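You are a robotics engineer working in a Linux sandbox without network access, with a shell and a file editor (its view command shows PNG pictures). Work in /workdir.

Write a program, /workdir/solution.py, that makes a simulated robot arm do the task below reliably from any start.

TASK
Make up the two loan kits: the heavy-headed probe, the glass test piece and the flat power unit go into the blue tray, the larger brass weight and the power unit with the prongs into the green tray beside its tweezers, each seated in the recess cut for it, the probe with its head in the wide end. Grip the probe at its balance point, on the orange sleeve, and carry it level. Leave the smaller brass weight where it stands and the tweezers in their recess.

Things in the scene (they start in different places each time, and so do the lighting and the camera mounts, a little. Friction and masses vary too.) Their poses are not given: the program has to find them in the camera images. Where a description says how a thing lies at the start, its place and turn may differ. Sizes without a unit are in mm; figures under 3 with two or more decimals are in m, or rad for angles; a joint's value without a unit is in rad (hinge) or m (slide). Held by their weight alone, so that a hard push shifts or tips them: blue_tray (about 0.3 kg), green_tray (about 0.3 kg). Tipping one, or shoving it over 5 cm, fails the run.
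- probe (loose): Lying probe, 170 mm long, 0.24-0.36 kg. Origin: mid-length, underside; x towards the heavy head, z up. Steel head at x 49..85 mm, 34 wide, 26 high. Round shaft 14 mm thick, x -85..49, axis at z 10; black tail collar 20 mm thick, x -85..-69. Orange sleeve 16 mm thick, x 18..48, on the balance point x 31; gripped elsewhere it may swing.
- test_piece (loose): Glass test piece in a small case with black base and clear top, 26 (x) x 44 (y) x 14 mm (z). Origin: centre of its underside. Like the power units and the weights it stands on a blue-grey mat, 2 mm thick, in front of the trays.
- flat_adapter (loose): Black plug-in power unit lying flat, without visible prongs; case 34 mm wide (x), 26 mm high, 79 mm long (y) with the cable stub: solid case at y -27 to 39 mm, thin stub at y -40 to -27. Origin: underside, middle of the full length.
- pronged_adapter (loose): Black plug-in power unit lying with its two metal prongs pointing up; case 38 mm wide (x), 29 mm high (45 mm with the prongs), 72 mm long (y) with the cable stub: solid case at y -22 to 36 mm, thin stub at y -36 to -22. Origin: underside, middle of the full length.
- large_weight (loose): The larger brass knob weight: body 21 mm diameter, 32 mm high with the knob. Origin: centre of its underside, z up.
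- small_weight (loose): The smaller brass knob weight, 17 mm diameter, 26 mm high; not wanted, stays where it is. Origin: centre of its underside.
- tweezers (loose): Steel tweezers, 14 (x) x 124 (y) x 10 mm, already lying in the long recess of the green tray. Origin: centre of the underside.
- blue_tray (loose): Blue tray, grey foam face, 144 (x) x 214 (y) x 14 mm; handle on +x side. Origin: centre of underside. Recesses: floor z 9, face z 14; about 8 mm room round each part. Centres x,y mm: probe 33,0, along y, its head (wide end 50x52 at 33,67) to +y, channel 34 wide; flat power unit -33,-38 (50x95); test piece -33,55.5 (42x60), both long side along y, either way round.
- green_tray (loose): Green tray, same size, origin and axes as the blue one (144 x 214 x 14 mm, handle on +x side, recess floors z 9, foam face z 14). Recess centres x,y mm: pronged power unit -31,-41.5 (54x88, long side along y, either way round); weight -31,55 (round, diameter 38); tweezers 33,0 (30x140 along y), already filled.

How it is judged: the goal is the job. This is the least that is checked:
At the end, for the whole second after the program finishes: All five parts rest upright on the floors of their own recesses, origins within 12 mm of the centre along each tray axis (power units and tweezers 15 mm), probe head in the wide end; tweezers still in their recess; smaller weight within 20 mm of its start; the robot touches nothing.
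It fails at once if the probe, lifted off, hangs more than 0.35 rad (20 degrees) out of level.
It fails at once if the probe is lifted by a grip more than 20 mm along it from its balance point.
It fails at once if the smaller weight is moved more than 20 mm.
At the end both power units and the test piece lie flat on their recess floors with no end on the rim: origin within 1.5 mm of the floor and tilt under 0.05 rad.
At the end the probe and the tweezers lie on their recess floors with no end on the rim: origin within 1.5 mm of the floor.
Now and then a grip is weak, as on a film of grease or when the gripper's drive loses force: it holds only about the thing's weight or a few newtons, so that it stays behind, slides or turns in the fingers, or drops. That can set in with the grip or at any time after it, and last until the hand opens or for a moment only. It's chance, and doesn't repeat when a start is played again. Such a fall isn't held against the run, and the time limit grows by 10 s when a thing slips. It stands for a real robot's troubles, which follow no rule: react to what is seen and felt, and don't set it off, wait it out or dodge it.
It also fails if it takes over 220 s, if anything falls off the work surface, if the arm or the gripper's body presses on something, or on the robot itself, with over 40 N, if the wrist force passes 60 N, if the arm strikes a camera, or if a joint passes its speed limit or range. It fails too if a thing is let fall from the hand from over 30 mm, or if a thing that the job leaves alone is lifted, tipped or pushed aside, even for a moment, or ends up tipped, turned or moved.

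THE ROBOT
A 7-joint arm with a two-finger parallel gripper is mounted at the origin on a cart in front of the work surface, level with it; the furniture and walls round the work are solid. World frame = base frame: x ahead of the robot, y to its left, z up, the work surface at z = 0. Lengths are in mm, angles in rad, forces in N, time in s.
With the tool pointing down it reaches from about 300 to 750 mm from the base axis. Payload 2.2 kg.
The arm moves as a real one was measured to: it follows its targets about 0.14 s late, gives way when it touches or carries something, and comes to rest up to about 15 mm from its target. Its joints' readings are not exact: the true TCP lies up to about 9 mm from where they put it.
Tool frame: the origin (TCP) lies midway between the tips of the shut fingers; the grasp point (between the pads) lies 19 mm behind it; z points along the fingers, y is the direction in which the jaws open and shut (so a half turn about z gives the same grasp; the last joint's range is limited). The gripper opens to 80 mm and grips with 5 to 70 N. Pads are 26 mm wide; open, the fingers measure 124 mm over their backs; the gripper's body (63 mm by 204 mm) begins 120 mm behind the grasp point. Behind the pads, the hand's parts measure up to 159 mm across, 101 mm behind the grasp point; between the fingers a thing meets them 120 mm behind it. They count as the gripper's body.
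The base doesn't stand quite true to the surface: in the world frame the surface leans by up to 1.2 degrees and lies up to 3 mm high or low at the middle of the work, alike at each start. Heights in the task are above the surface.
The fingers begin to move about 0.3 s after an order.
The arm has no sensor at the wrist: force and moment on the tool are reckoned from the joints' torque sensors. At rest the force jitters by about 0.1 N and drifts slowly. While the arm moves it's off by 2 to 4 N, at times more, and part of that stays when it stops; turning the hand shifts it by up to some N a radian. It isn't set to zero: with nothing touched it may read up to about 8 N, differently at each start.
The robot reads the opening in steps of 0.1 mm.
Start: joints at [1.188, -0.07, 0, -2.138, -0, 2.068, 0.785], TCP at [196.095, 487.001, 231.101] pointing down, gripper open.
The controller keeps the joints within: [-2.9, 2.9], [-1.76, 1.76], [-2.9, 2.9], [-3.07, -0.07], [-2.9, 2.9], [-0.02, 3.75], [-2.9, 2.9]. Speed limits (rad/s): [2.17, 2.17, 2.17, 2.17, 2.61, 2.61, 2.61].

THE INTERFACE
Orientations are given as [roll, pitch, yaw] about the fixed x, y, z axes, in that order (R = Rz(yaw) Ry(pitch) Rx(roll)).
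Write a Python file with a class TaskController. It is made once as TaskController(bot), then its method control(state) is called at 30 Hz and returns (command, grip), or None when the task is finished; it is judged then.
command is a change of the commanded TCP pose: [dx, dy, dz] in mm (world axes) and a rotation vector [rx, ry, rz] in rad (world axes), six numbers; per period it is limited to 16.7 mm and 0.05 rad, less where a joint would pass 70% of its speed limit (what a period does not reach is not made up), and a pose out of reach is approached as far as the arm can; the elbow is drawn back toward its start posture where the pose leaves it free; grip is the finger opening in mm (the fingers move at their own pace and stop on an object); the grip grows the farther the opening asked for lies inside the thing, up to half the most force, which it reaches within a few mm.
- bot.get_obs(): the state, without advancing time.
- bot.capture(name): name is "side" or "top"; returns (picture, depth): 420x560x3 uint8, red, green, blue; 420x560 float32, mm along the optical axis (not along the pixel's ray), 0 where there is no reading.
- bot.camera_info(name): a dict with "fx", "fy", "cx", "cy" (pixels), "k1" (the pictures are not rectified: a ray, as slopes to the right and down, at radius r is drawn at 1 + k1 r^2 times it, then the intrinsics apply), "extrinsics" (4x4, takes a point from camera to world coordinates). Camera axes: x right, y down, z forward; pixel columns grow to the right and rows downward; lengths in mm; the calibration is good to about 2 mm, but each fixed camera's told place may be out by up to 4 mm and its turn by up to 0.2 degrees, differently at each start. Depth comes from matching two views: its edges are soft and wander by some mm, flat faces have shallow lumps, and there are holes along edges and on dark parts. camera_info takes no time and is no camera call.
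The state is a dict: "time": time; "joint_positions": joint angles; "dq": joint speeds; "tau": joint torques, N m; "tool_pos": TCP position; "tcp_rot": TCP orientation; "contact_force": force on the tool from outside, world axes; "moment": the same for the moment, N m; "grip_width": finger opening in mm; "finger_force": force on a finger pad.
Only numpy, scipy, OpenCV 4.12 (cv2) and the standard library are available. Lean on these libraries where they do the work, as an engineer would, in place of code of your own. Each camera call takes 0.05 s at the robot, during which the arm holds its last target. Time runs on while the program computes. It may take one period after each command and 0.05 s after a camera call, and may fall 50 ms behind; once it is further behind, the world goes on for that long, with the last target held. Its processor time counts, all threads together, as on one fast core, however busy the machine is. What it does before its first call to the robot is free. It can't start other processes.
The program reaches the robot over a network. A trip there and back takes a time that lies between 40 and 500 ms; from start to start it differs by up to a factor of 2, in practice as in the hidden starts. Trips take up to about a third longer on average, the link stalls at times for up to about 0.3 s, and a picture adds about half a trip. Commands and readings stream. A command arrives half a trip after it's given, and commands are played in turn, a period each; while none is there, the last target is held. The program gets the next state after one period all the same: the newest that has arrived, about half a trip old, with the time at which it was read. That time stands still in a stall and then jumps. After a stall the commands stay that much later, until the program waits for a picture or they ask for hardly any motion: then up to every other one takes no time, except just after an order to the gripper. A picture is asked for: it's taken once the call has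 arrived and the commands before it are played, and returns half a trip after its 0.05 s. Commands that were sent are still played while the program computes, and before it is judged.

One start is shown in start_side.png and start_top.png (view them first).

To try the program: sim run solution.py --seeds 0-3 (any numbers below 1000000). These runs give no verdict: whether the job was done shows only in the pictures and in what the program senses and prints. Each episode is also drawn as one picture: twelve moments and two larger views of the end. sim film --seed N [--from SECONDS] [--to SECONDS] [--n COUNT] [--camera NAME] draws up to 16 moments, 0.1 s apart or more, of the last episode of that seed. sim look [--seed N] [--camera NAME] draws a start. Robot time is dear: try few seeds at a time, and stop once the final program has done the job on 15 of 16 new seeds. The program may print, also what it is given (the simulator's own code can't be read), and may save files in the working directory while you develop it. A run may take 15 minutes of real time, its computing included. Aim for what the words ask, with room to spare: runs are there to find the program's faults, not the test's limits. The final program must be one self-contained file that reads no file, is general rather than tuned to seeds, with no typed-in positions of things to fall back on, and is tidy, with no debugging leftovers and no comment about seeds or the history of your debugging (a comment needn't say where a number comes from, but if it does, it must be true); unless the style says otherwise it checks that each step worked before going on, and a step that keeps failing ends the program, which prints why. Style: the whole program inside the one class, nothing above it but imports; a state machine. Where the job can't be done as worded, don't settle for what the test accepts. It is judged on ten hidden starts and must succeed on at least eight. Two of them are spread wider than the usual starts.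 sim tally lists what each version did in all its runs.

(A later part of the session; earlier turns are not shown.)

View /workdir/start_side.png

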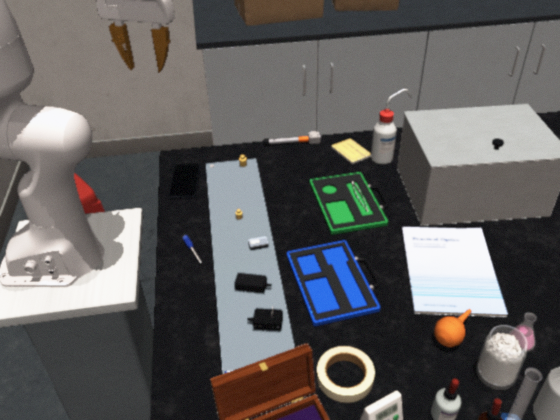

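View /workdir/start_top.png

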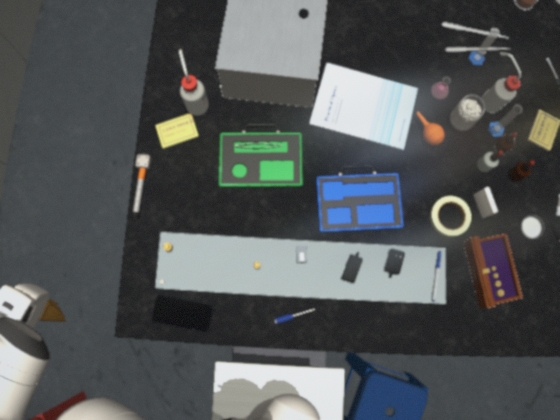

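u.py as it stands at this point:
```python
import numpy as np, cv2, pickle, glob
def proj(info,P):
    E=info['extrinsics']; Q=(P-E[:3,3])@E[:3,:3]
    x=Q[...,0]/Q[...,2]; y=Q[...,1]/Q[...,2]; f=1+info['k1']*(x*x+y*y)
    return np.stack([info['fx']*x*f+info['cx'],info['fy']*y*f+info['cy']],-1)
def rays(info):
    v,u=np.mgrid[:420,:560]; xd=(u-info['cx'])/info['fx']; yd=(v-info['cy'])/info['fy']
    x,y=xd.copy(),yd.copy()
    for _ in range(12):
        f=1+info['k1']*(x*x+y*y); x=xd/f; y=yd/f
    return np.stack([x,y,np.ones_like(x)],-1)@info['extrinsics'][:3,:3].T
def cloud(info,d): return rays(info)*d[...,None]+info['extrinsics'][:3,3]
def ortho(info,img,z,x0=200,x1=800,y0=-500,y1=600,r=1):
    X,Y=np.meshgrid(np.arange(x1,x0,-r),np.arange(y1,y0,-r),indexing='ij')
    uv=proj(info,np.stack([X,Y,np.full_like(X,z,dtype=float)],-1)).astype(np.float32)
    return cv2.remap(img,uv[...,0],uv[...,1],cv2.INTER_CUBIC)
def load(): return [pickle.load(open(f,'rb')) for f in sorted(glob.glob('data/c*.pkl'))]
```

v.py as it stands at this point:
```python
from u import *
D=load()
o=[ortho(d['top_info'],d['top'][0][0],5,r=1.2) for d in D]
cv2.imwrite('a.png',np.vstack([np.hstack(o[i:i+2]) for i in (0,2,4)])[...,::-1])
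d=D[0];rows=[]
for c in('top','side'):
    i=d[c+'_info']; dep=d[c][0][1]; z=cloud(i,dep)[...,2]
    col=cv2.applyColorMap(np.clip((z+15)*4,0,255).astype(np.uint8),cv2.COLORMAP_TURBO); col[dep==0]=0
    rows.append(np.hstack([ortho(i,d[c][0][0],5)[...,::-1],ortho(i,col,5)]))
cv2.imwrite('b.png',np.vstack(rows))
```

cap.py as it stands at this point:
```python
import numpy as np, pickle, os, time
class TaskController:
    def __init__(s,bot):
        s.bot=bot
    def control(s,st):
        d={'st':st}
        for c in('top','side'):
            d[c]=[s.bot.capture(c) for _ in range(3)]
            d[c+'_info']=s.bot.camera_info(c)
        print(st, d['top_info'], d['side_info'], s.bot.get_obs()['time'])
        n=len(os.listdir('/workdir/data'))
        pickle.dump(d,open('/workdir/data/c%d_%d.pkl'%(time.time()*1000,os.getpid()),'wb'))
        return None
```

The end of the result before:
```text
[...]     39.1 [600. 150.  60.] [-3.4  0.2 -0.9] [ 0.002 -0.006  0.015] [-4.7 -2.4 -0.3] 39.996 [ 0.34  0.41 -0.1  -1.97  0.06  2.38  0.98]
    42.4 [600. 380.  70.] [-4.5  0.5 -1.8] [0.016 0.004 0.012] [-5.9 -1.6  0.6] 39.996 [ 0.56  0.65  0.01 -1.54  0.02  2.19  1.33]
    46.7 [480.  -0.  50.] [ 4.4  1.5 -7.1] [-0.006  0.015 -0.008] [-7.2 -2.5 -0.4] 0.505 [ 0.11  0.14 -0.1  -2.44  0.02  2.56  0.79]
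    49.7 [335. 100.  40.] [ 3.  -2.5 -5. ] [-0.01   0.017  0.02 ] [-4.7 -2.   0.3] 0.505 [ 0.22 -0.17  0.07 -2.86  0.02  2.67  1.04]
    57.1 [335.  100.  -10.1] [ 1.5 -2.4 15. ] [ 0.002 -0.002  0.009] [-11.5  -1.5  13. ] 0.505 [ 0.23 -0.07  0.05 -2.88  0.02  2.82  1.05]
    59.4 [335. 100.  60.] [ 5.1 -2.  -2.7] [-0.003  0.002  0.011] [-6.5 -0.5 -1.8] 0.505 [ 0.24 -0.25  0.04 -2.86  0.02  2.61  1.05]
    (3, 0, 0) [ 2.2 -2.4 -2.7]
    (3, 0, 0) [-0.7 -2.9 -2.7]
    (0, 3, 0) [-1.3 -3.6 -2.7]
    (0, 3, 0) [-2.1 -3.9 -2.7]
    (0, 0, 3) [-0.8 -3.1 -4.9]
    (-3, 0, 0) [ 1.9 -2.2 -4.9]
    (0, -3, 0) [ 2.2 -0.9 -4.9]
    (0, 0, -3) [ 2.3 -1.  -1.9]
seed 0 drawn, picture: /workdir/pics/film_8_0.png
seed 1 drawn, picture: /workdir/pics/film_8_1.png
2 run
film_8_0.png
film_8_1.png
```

```bash
cd /workdir; cat > v.py <<'E'
from u import *
from scipy.spatial.transform import Rotation as Rot
e=pickle.load(open(sorted(glob.glob('data/e*.pkl'))[0],'rb'))
T=[]
for c in e['caps'][1:]:
    row=[]
    for n in('top','side'):
        uv=proj(e['info'][n],c['st']['tool_pos']); 
        M=np.array([[4,0,180-4*uv[0]],[0,4,240-4*uv[1]]]) if n=='side' else np.array([[2.5,0,180-2.5*uv[0]],[0,2.5,160-2.5*uv[1]]])
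        im=cv2.warpAffine(c[n][0],M,(360,320),flags=cv2.INTER_CUBIC); cv2.circle(im,(180,240 if n=='side' else 160),3,(255,0,0),-1); row.append(im)
    T.append(np.hstack(row))
T.append(T[0]*0)
cv2.imwrite('a.png',np.vstack([np.hstack(T[i:i+3]) for i in range(0,15,3)])[...,::-1])
for st,p,R,g in e['log'][::4]:
    if 0: pass
L=[l for l in e['log'] if abs(l[1][0]-335)<.1 and abs(l[1][1]-100)<.1]
for st,p,R,g in L[::6]: print(round(st['time'],2),p[2].round(1),st['tool_pos'].round(1),st['contact_force'].round(1),st['moment'].round(2))
E
python3 v.py
```

View /workdir/a.png

View /workdir/pics/film_8_0.png

```text
47.84 40.0 [372.8  81.4  33.3] [-6.8 -0.7 -0.8] [ 0.12  0.28 -0.23]
48.04 40.0 [345.2  96.1  33.5] [-6.2 -0.5  1.4] [ 0.1   0.13 -0.22]
48.24 40.0 [337.9  97.4  34.7] [-5.  -2.3 -0.4] [ 0.03  0.18 -0.29]
48.44 40.0 [338.   97.5  35. ] [-4.7 -1.8  0.2] [ 0.05  0.11 -0.24]
48.64 40.0 [338.1  97.5  35. ] [-4.7 -1.9  0.1] [ 0.05  0.11 -0.26]
48.84 40.0 [338.1  97.5  35. ] [-4.8 -1.8  0.2] [ 0.03  0.1  -0.24]
49.04 40.0 [338.1  97.5  35. ] [-4.7 -1.9  0.3] [ 0.04  0.1  -0.26]
49.91 38.2 [338.1  97.5  35. ] [-4.7 -2.1  0.3] [ 0.03  0.09 -0.27]
50.11 36.4 [338.3  97.6  35.1] [-5.3 -2.1  0.8] [ 0.02  0.07 -0.29]
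50.31 34.6 [338.3  97.5  34.7] [-6.1 -1.6  1. ] [ 0.04  0.07 -0.27]
50.51 32.8 [337.9  97.4  34. ] [-6.2 -2.2  2.5] [-0.02 -0.02 -0.32]
50.71 31.0 [337.6  97.2  33.5] [-6.  -2.8  2.4] [-0.04 -0.05 -0.35]
50.91 29.2 [337.3  97.1  32.9] [-4.9 -2.   1.7] [ 0.   -0.   -0.27]
51.11 27.4 [337.   96.9  32.4] [-4.9 -1.3  1.2] [ 0.03  0.03 -0.22]
51.31 25.6 [336.8  96.7  31.8] [-5.7 -1.7  0.6] [ 0.03  0.13 -0.25]
51.51 23.8 [336.7  96.6  30.6] [-6.6 -2.  -0.6] [ 0.05  0.23 -0.31]
51.71 22.0 [336.7  96.6  28.7] [-6.1 -0.7 -0.3] [ 0.07  0.22 -0.2 ]
51.91 20.2 [336.7  96.6  26.8] [-6.2 -1.1 -0.1] [ 0.06  0.19 -0.24]
52.11 18.4 [336.7  96.6  25. ] [-6.2 -2.2  0.2] [ 0.01  0.16 -0.32]
52.31 16.6 [336.7  96.6  23.2] [-5.9 -3.   0.3] [-0.    0.14 -0.37]
52.51 14.8 [336.7  96.8  21.4] [-6.4 -1.7  0.5] [ 0.04  0.14 -0.28]
52.71 13.0 [336.7  96.9  19.6] [-6.9 -1.3  0.9] [ 0.03  0.14 -0.26]
52.91 11.2 [336.7  97.   17.7] [-7.4 -1.4  0. ] [ 0.04  0.2  -0.27]
53.11 9.4 [336.6  97.1  15.9] [-6.8 -1.3  0.6] [ 0.04  0.14 -0.26]
53.31 7.6 [336.6  97.2  14.1] [-6.3 -1.1  1.1] [ 0.02  0.09 -0.24]
53.51 5.8 [336.5  97.2  12.3] [-7.4 -1.1  0.6] [ 0.04  0.16 -0.26]
53.71 4.0 [336.4  97.3  10.5] [-8.1 -1.6  0.5] [ 0.03  0.19 -0.32]
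53.91 2.2 [336.3  97.4   8.7] [-7.3 -3.1  0.6] [-0.01  0.17 -0.41]
54.11 0.4 [336.2  97.5   6.8] [-6.9 -2.5 -0.1] [ 0.01  0.21 -0.35]
54.31 -1.4 [336.3  97.5   5.5] [-8.6 -1.4  3.5] [-0.03  0.71 -0.25]
54.51 -3.2 [336.3  97.5   5.5] [-9.  -1.8  3.3] [-0.08  0.75 -0.27]
54.71 -5.0 [336.4  97.6   5.4] [-8.8 -2.3  5.1] [-0.15  1.01 -0.28]
54.91 -6.8 [336.4  97.6   5.3] [-9.5 -2.1  6.9] [-0.19  1.22 -0.24]
55.11 -8.6 [336.4  97.6   5.1] [-10.1  -2.    8.9] [-0.25  1.42 -0.24]
55.31 -10.1 [336.5  97.6   5. ] [-10.8  -1.7  10.5] [-0.28  1.67 -0.18]
55.51 -10.1 [336.5  97.6   4.9] [-11.4  -1.7  12.7] [-0.33  1.88 -0.16]
55.71 -10.1 [336.5  97.6   4.9] [-11.4  -1.6  13.3] [-0.36  1.91 -0.15]
55.91 -10.1 [336.5  97.6   4.9] [-11.6  -1.6  13.2] [-0.36  1.94 -0.14]
56.11 -10.1 [336.5  97.6   4.9] [-11.5  -1.6  13.3] [-0.36  1.93 -0.14]
56.31 -10.1 [336.5  97.6   4.9] [-11.6  -1.4  13.3] [-0.35  1.92 -0.13]
57.17 -9.1 [336.5  97.6   4.9] [-11.5  -1.5  13.1] [-0.35  1.91 -0.14]
57.37 29.2 [336.5  97.6   4.9] [-11.4  -1.4  13.1] [-0.36  1.92 -0.14]
57.57 60.0 [335.9  97.5   6.4] [-6.4  0.7 -2. ] [ 0.14  0.26 -0.09]
57.77 60.0 [335.6  97.   28.1] [-4.8 -1.7 -0.5] [ 0.04  0.15 -0.26]
57.97 60.0 [341.1  98.2  54.6] [-7.8 -2.2  1.4] [ 0.02  0.17 -0.36]
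58.17 60.0 [341.5  98.5  58.1] [-6.3 -1.9 -0.2] [ 0.04  0.22 -0.29]
58.37 60.0 [340.2  97.9  57.3] [-6.8  0.  -1.3] [ 0.12  0.31 -0.16]
58.57 60.0 [340.1  97.9  57.2] [-6.8 -0.3 -1.3] [ 0.11  0.31 -0.18]
58.77 60.0 [340.1  98.   57.2] [-6.4 -0.5 -1.5] [ 0.1   0.31 -0.18]
```

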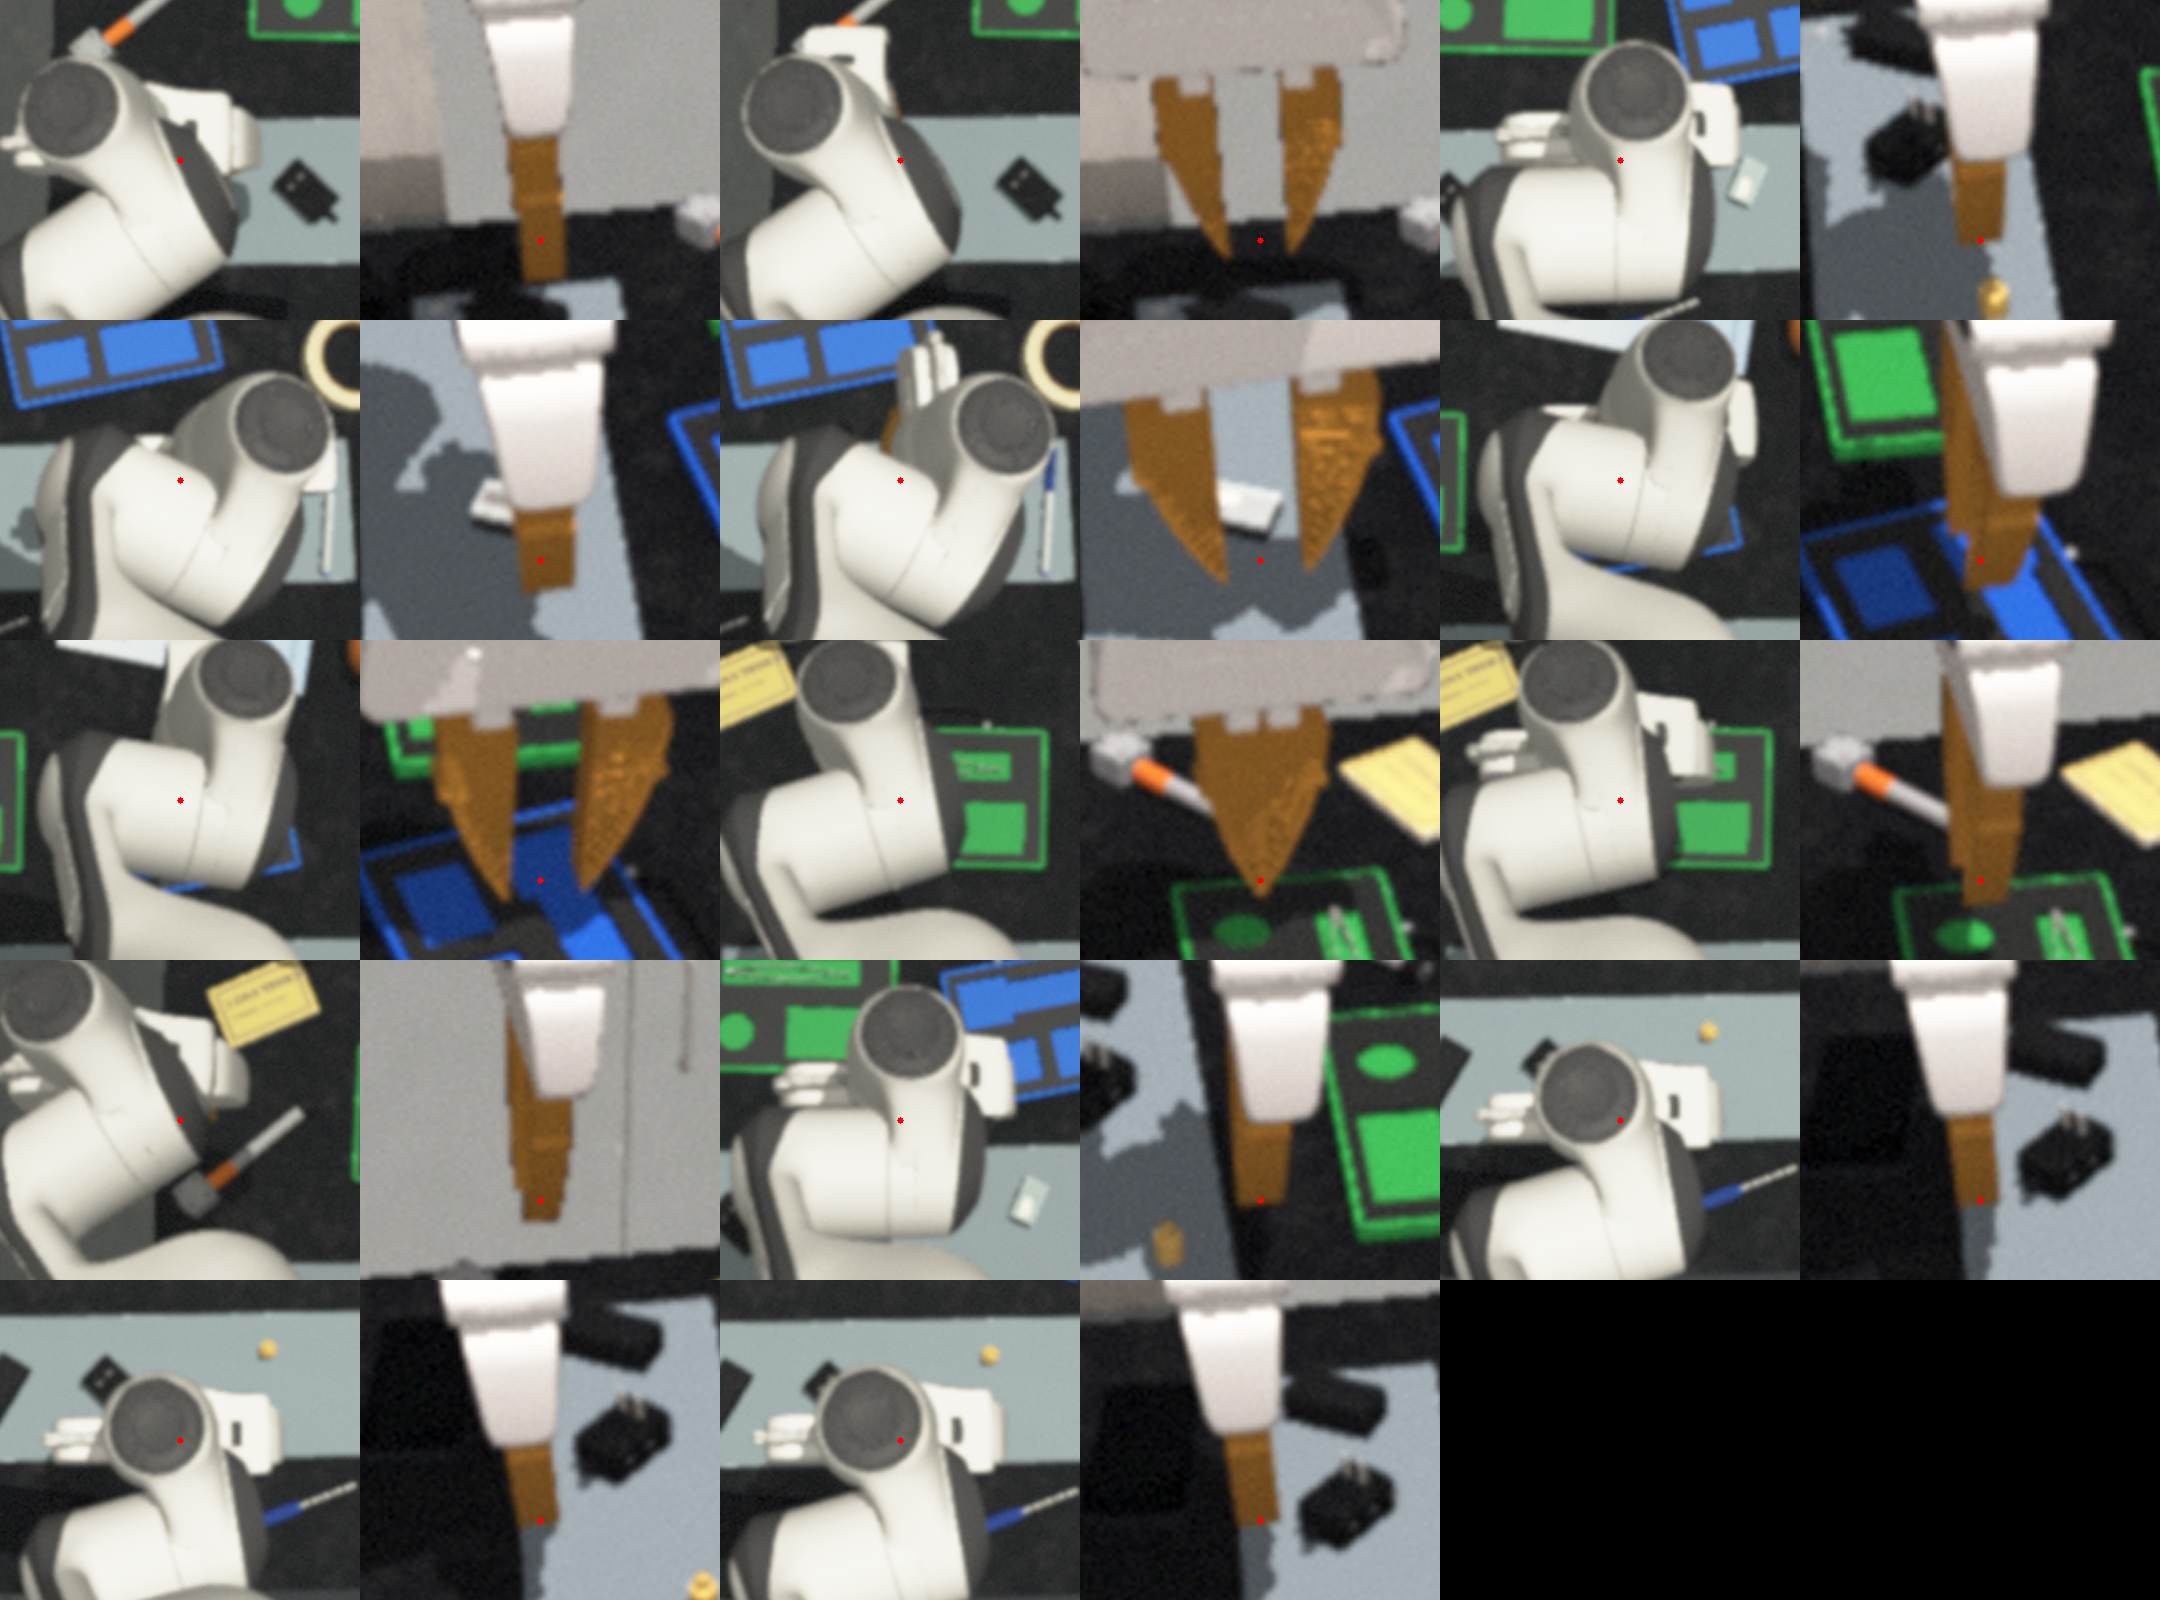

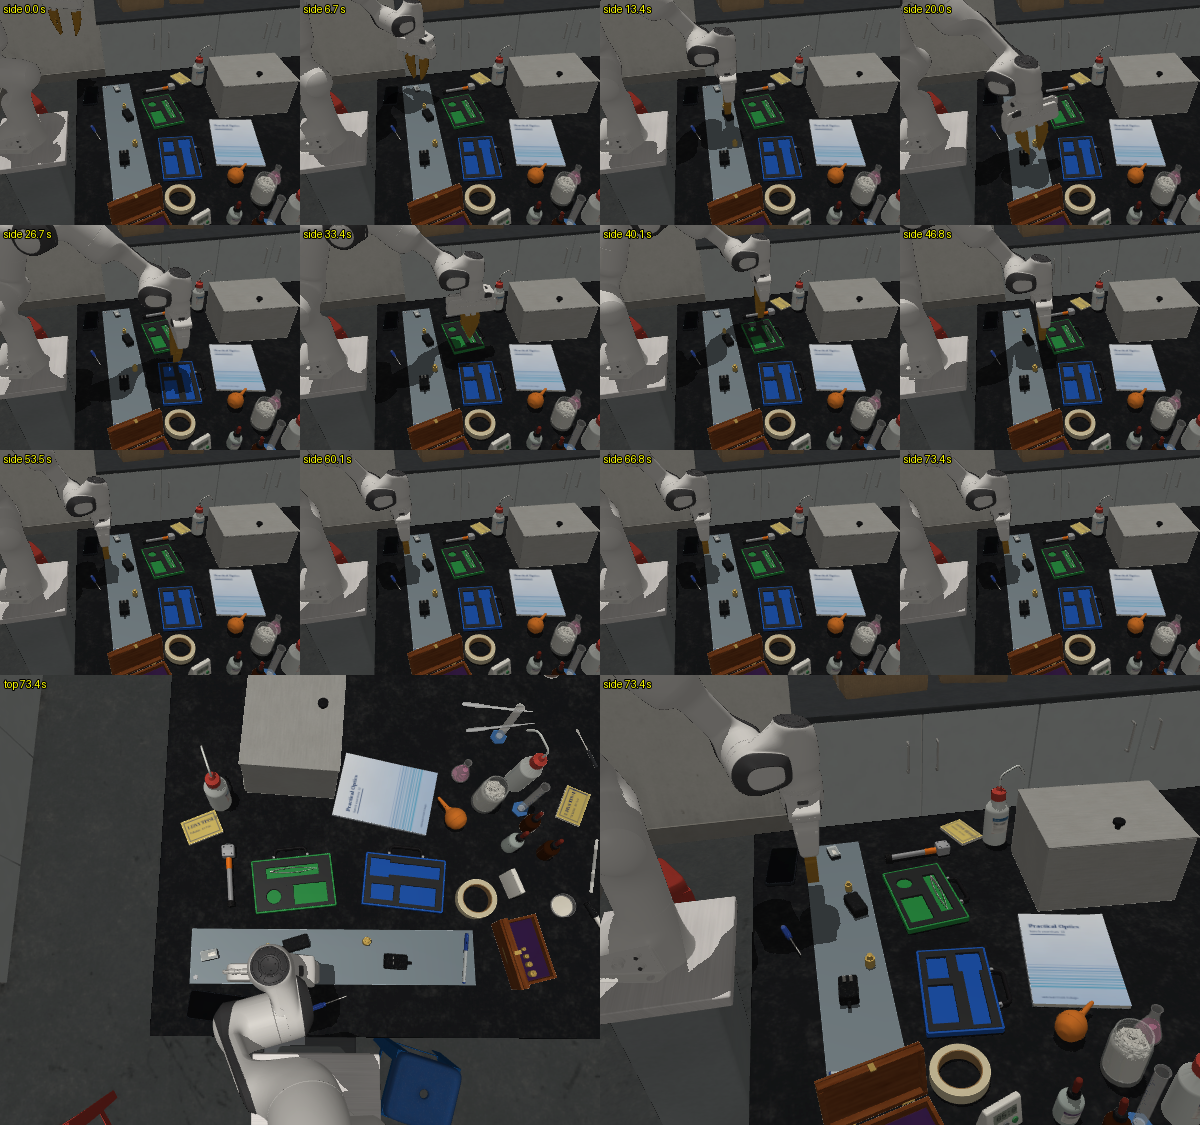

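```bash
cd /workdir; sed -i 's/range(3)/range(2)/; /print(st/d' cap.py; sim run cap.py --seeds 6-17 | tail -1; cat > v.py <<'E'
from u import *
D=load()
o=[ortho(d['top_info'],np.mean([c[0] for c in d['top']],0).astype(np.uint8),5,x0=300,x1=800,y0=-420,y1=500,r=1.3) for d in D[6:]]
cv2.imwrite('a.png',np.vstack([np.hstack(o[i:i+3]) for i in (0,3,6,9)])[...,::-1])
d=D[0]
H=np.zeros((350,600),np.float32)
for c in('top','side'):
    dep=d[c][0][1];P=cloud(d[c+'_info'],dep)[dep>0]
    i=((950-P[:,0])/2).astype(int); j=((600-P[:,1])/2).astype(int); k=(i>=0)&(i<350)&(j>=0)&(j<600)
    np.maximum.at(H,(i[k],j[k]),P[k,2])
col=cv2.resize(cv2.applyColorMap(np.clip(H,0,255).astype(np.uint8),cv2.COLORMAP_TURBO),None,fx=2,fy=2)
cv2.imwrite('b.png',col)
print(H[200:350,470:600].max(), H[:100,100:400].max())
E
python3 v.py
```

View /workdir/a.png

View /workdir/b.png

```text
12 run
152.32233 194.17978
```

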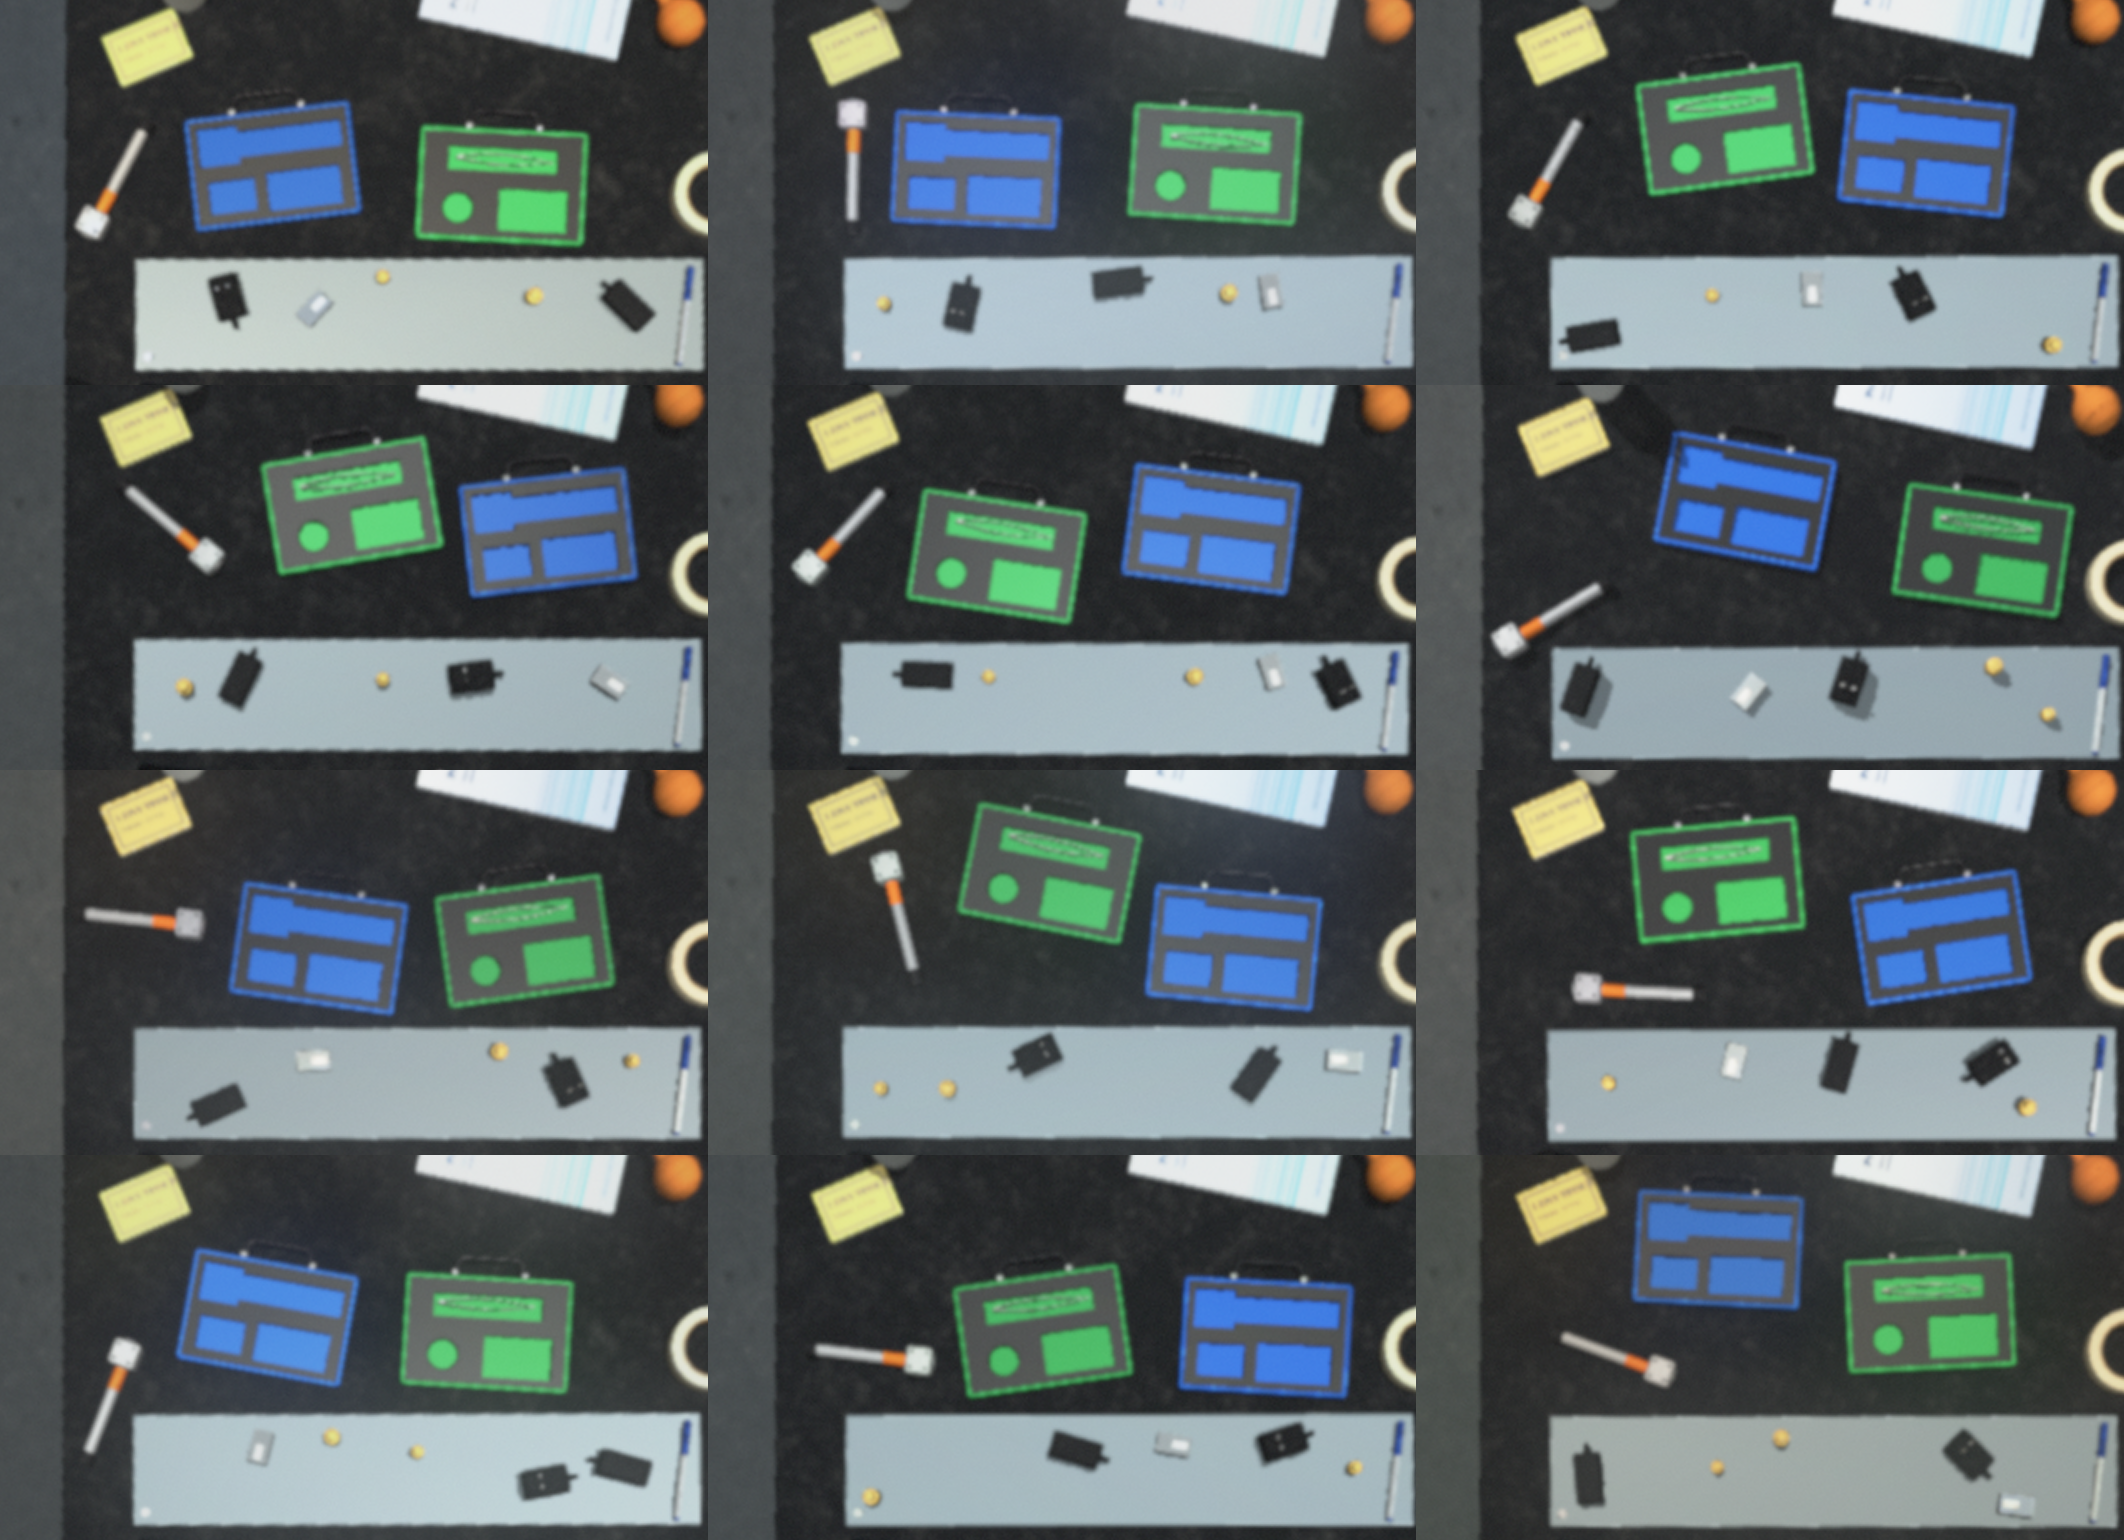

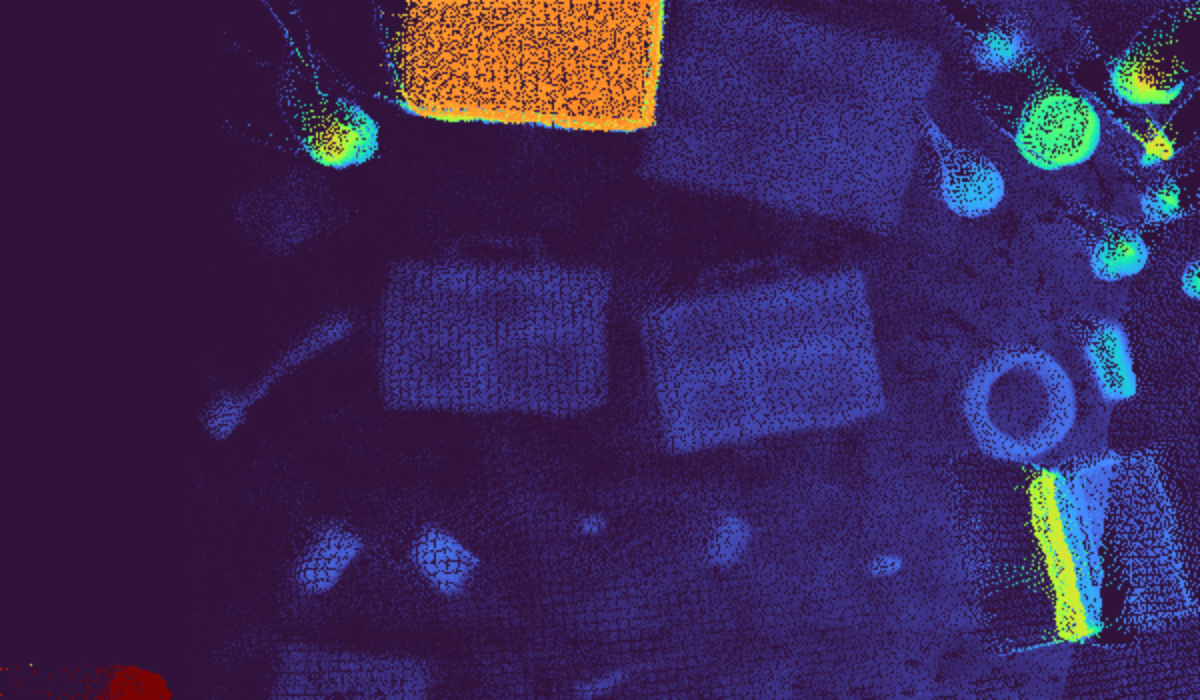

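```bash
cd /workdir; cat > v.py <<'E'
from u import *
D=load()
pts=[(410,-127),(400,277),(422,-157),(435,-172),(395,285),(415,200),(400,92),(420,-230),(425,-15),(413,-292),(425,-230),(398,67),(422,92),(422,-325),(422,87),(420,162),(422,-103),(345,-280)]
T=[]
for d,(x,y) in zip(D,pts):
    r=[]
    for c in('top','side'):
        im=np.mean([k[0] for k in d[c]],0).astype(np.uint8)
        r.append(ortho(d[c+'_info'],im,16,x-45,x+45,y-45,y+45,0.36)[:250,:250])
    T.append(np.hstack(r))
T+=[T[0]*0]*2
cv2.imwrite('a.png',np.vstack([np.hstack(T[i:i+4]) for i in range(0,20,4)])[...,::-1])
for d in D:
  s=''
  for c in('top','side'):
    dep=d[c][0][1];P=cloud(d[c+'_info'],dep)[dep>0]; P=P[(P[:,0]>280)&(P[:,0]<760)&(P[:,1]>-380)&(P[:,1]<430)]
    A=np.c_[(P[:,:2]-[500,0])/1000,np.ones(len(P))]; k=np.abs(P[:,2])<20
    for t in(8,5,4,3,3,3): w=np.linalg.lstsq(A[k],P[k,2],rcond=None)[0]; k=np.abs(A@w-P[:,2])<t
    s+=str(w.round(1))+' %.1f '%(d[c][0][1]-d[c][1][1])[(d[c][0][1]>0)&(d[c][1][1]>0)&(dep<1500)].std()
  print(s)
E
python3 v.py
```

View /workdir/a.png

```text
[ -8.4 -15.3   2.1] 5.2 [ -8.2 -14.1   3.8] 5.3 
[ -9.2 -17.4   5.5] 5.3 [ -8.9 -13.4   2.1] 5.1 
[ -9.7 -21.4   0.6] 5.9 [ -9.3 -16.9   1.7] 5.3 
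[ -3.8 -17.9   4.2] 5.0 [  0.4 -11.5   4.3] 5.5 
[ -8.6 -17.3   1.1] 5.2 [ -6.5 -10.7   2.9] 5.3 
[ -6.8 -19.5   0.9] 5.8 [ -6.6 -12.8   7.3] 5.5 
[-10.5 -16.2   4.8] 5.3 [ -8.8 -16.8   3.1] 5.6 
[ -7.4 -19.    0.7] 5.1 [ -5.7 -14.6   7.8] 5.5 
[ -3.6 -15.3   5.1] 5.0 [ -8.  -13.1   6. ] 5.7 
[ -4.4 -18.6   3.5] 5.5 [ -6.1 -11.5   1.8] 5.0 
[ -4.1 -16.2   0.7] 5.7 [ -8.5 -13.4   2.8] 5.3 
[ -8.  -19.1   1.9] 5.4 [ -9.5 -14.4   5.9] 5.2 
[ -9.4 -15.5   4.2] 5.3 [-12.1 -13.6   8.4] 5.0 
[ -7.2 -17.9  12. ] 5.2 [ -8.2 -12.    5.2] 5.2 
[ -7.6 -17.5  -1.2] 5.0 [ -8.5 -15.4   2.3] 5.9 
[-10.  -15.1   2.6] 5.3 [ -9.4 -14.6   4.8] 5.4 
[ -8.1 -19.9   8.4] 5.7 [ -7.  -13.8   2.4] 5.5 
[ -7.1 -16.9   0.4] 5.0 [ -5.5 -14.7   1.2] 5.0
```

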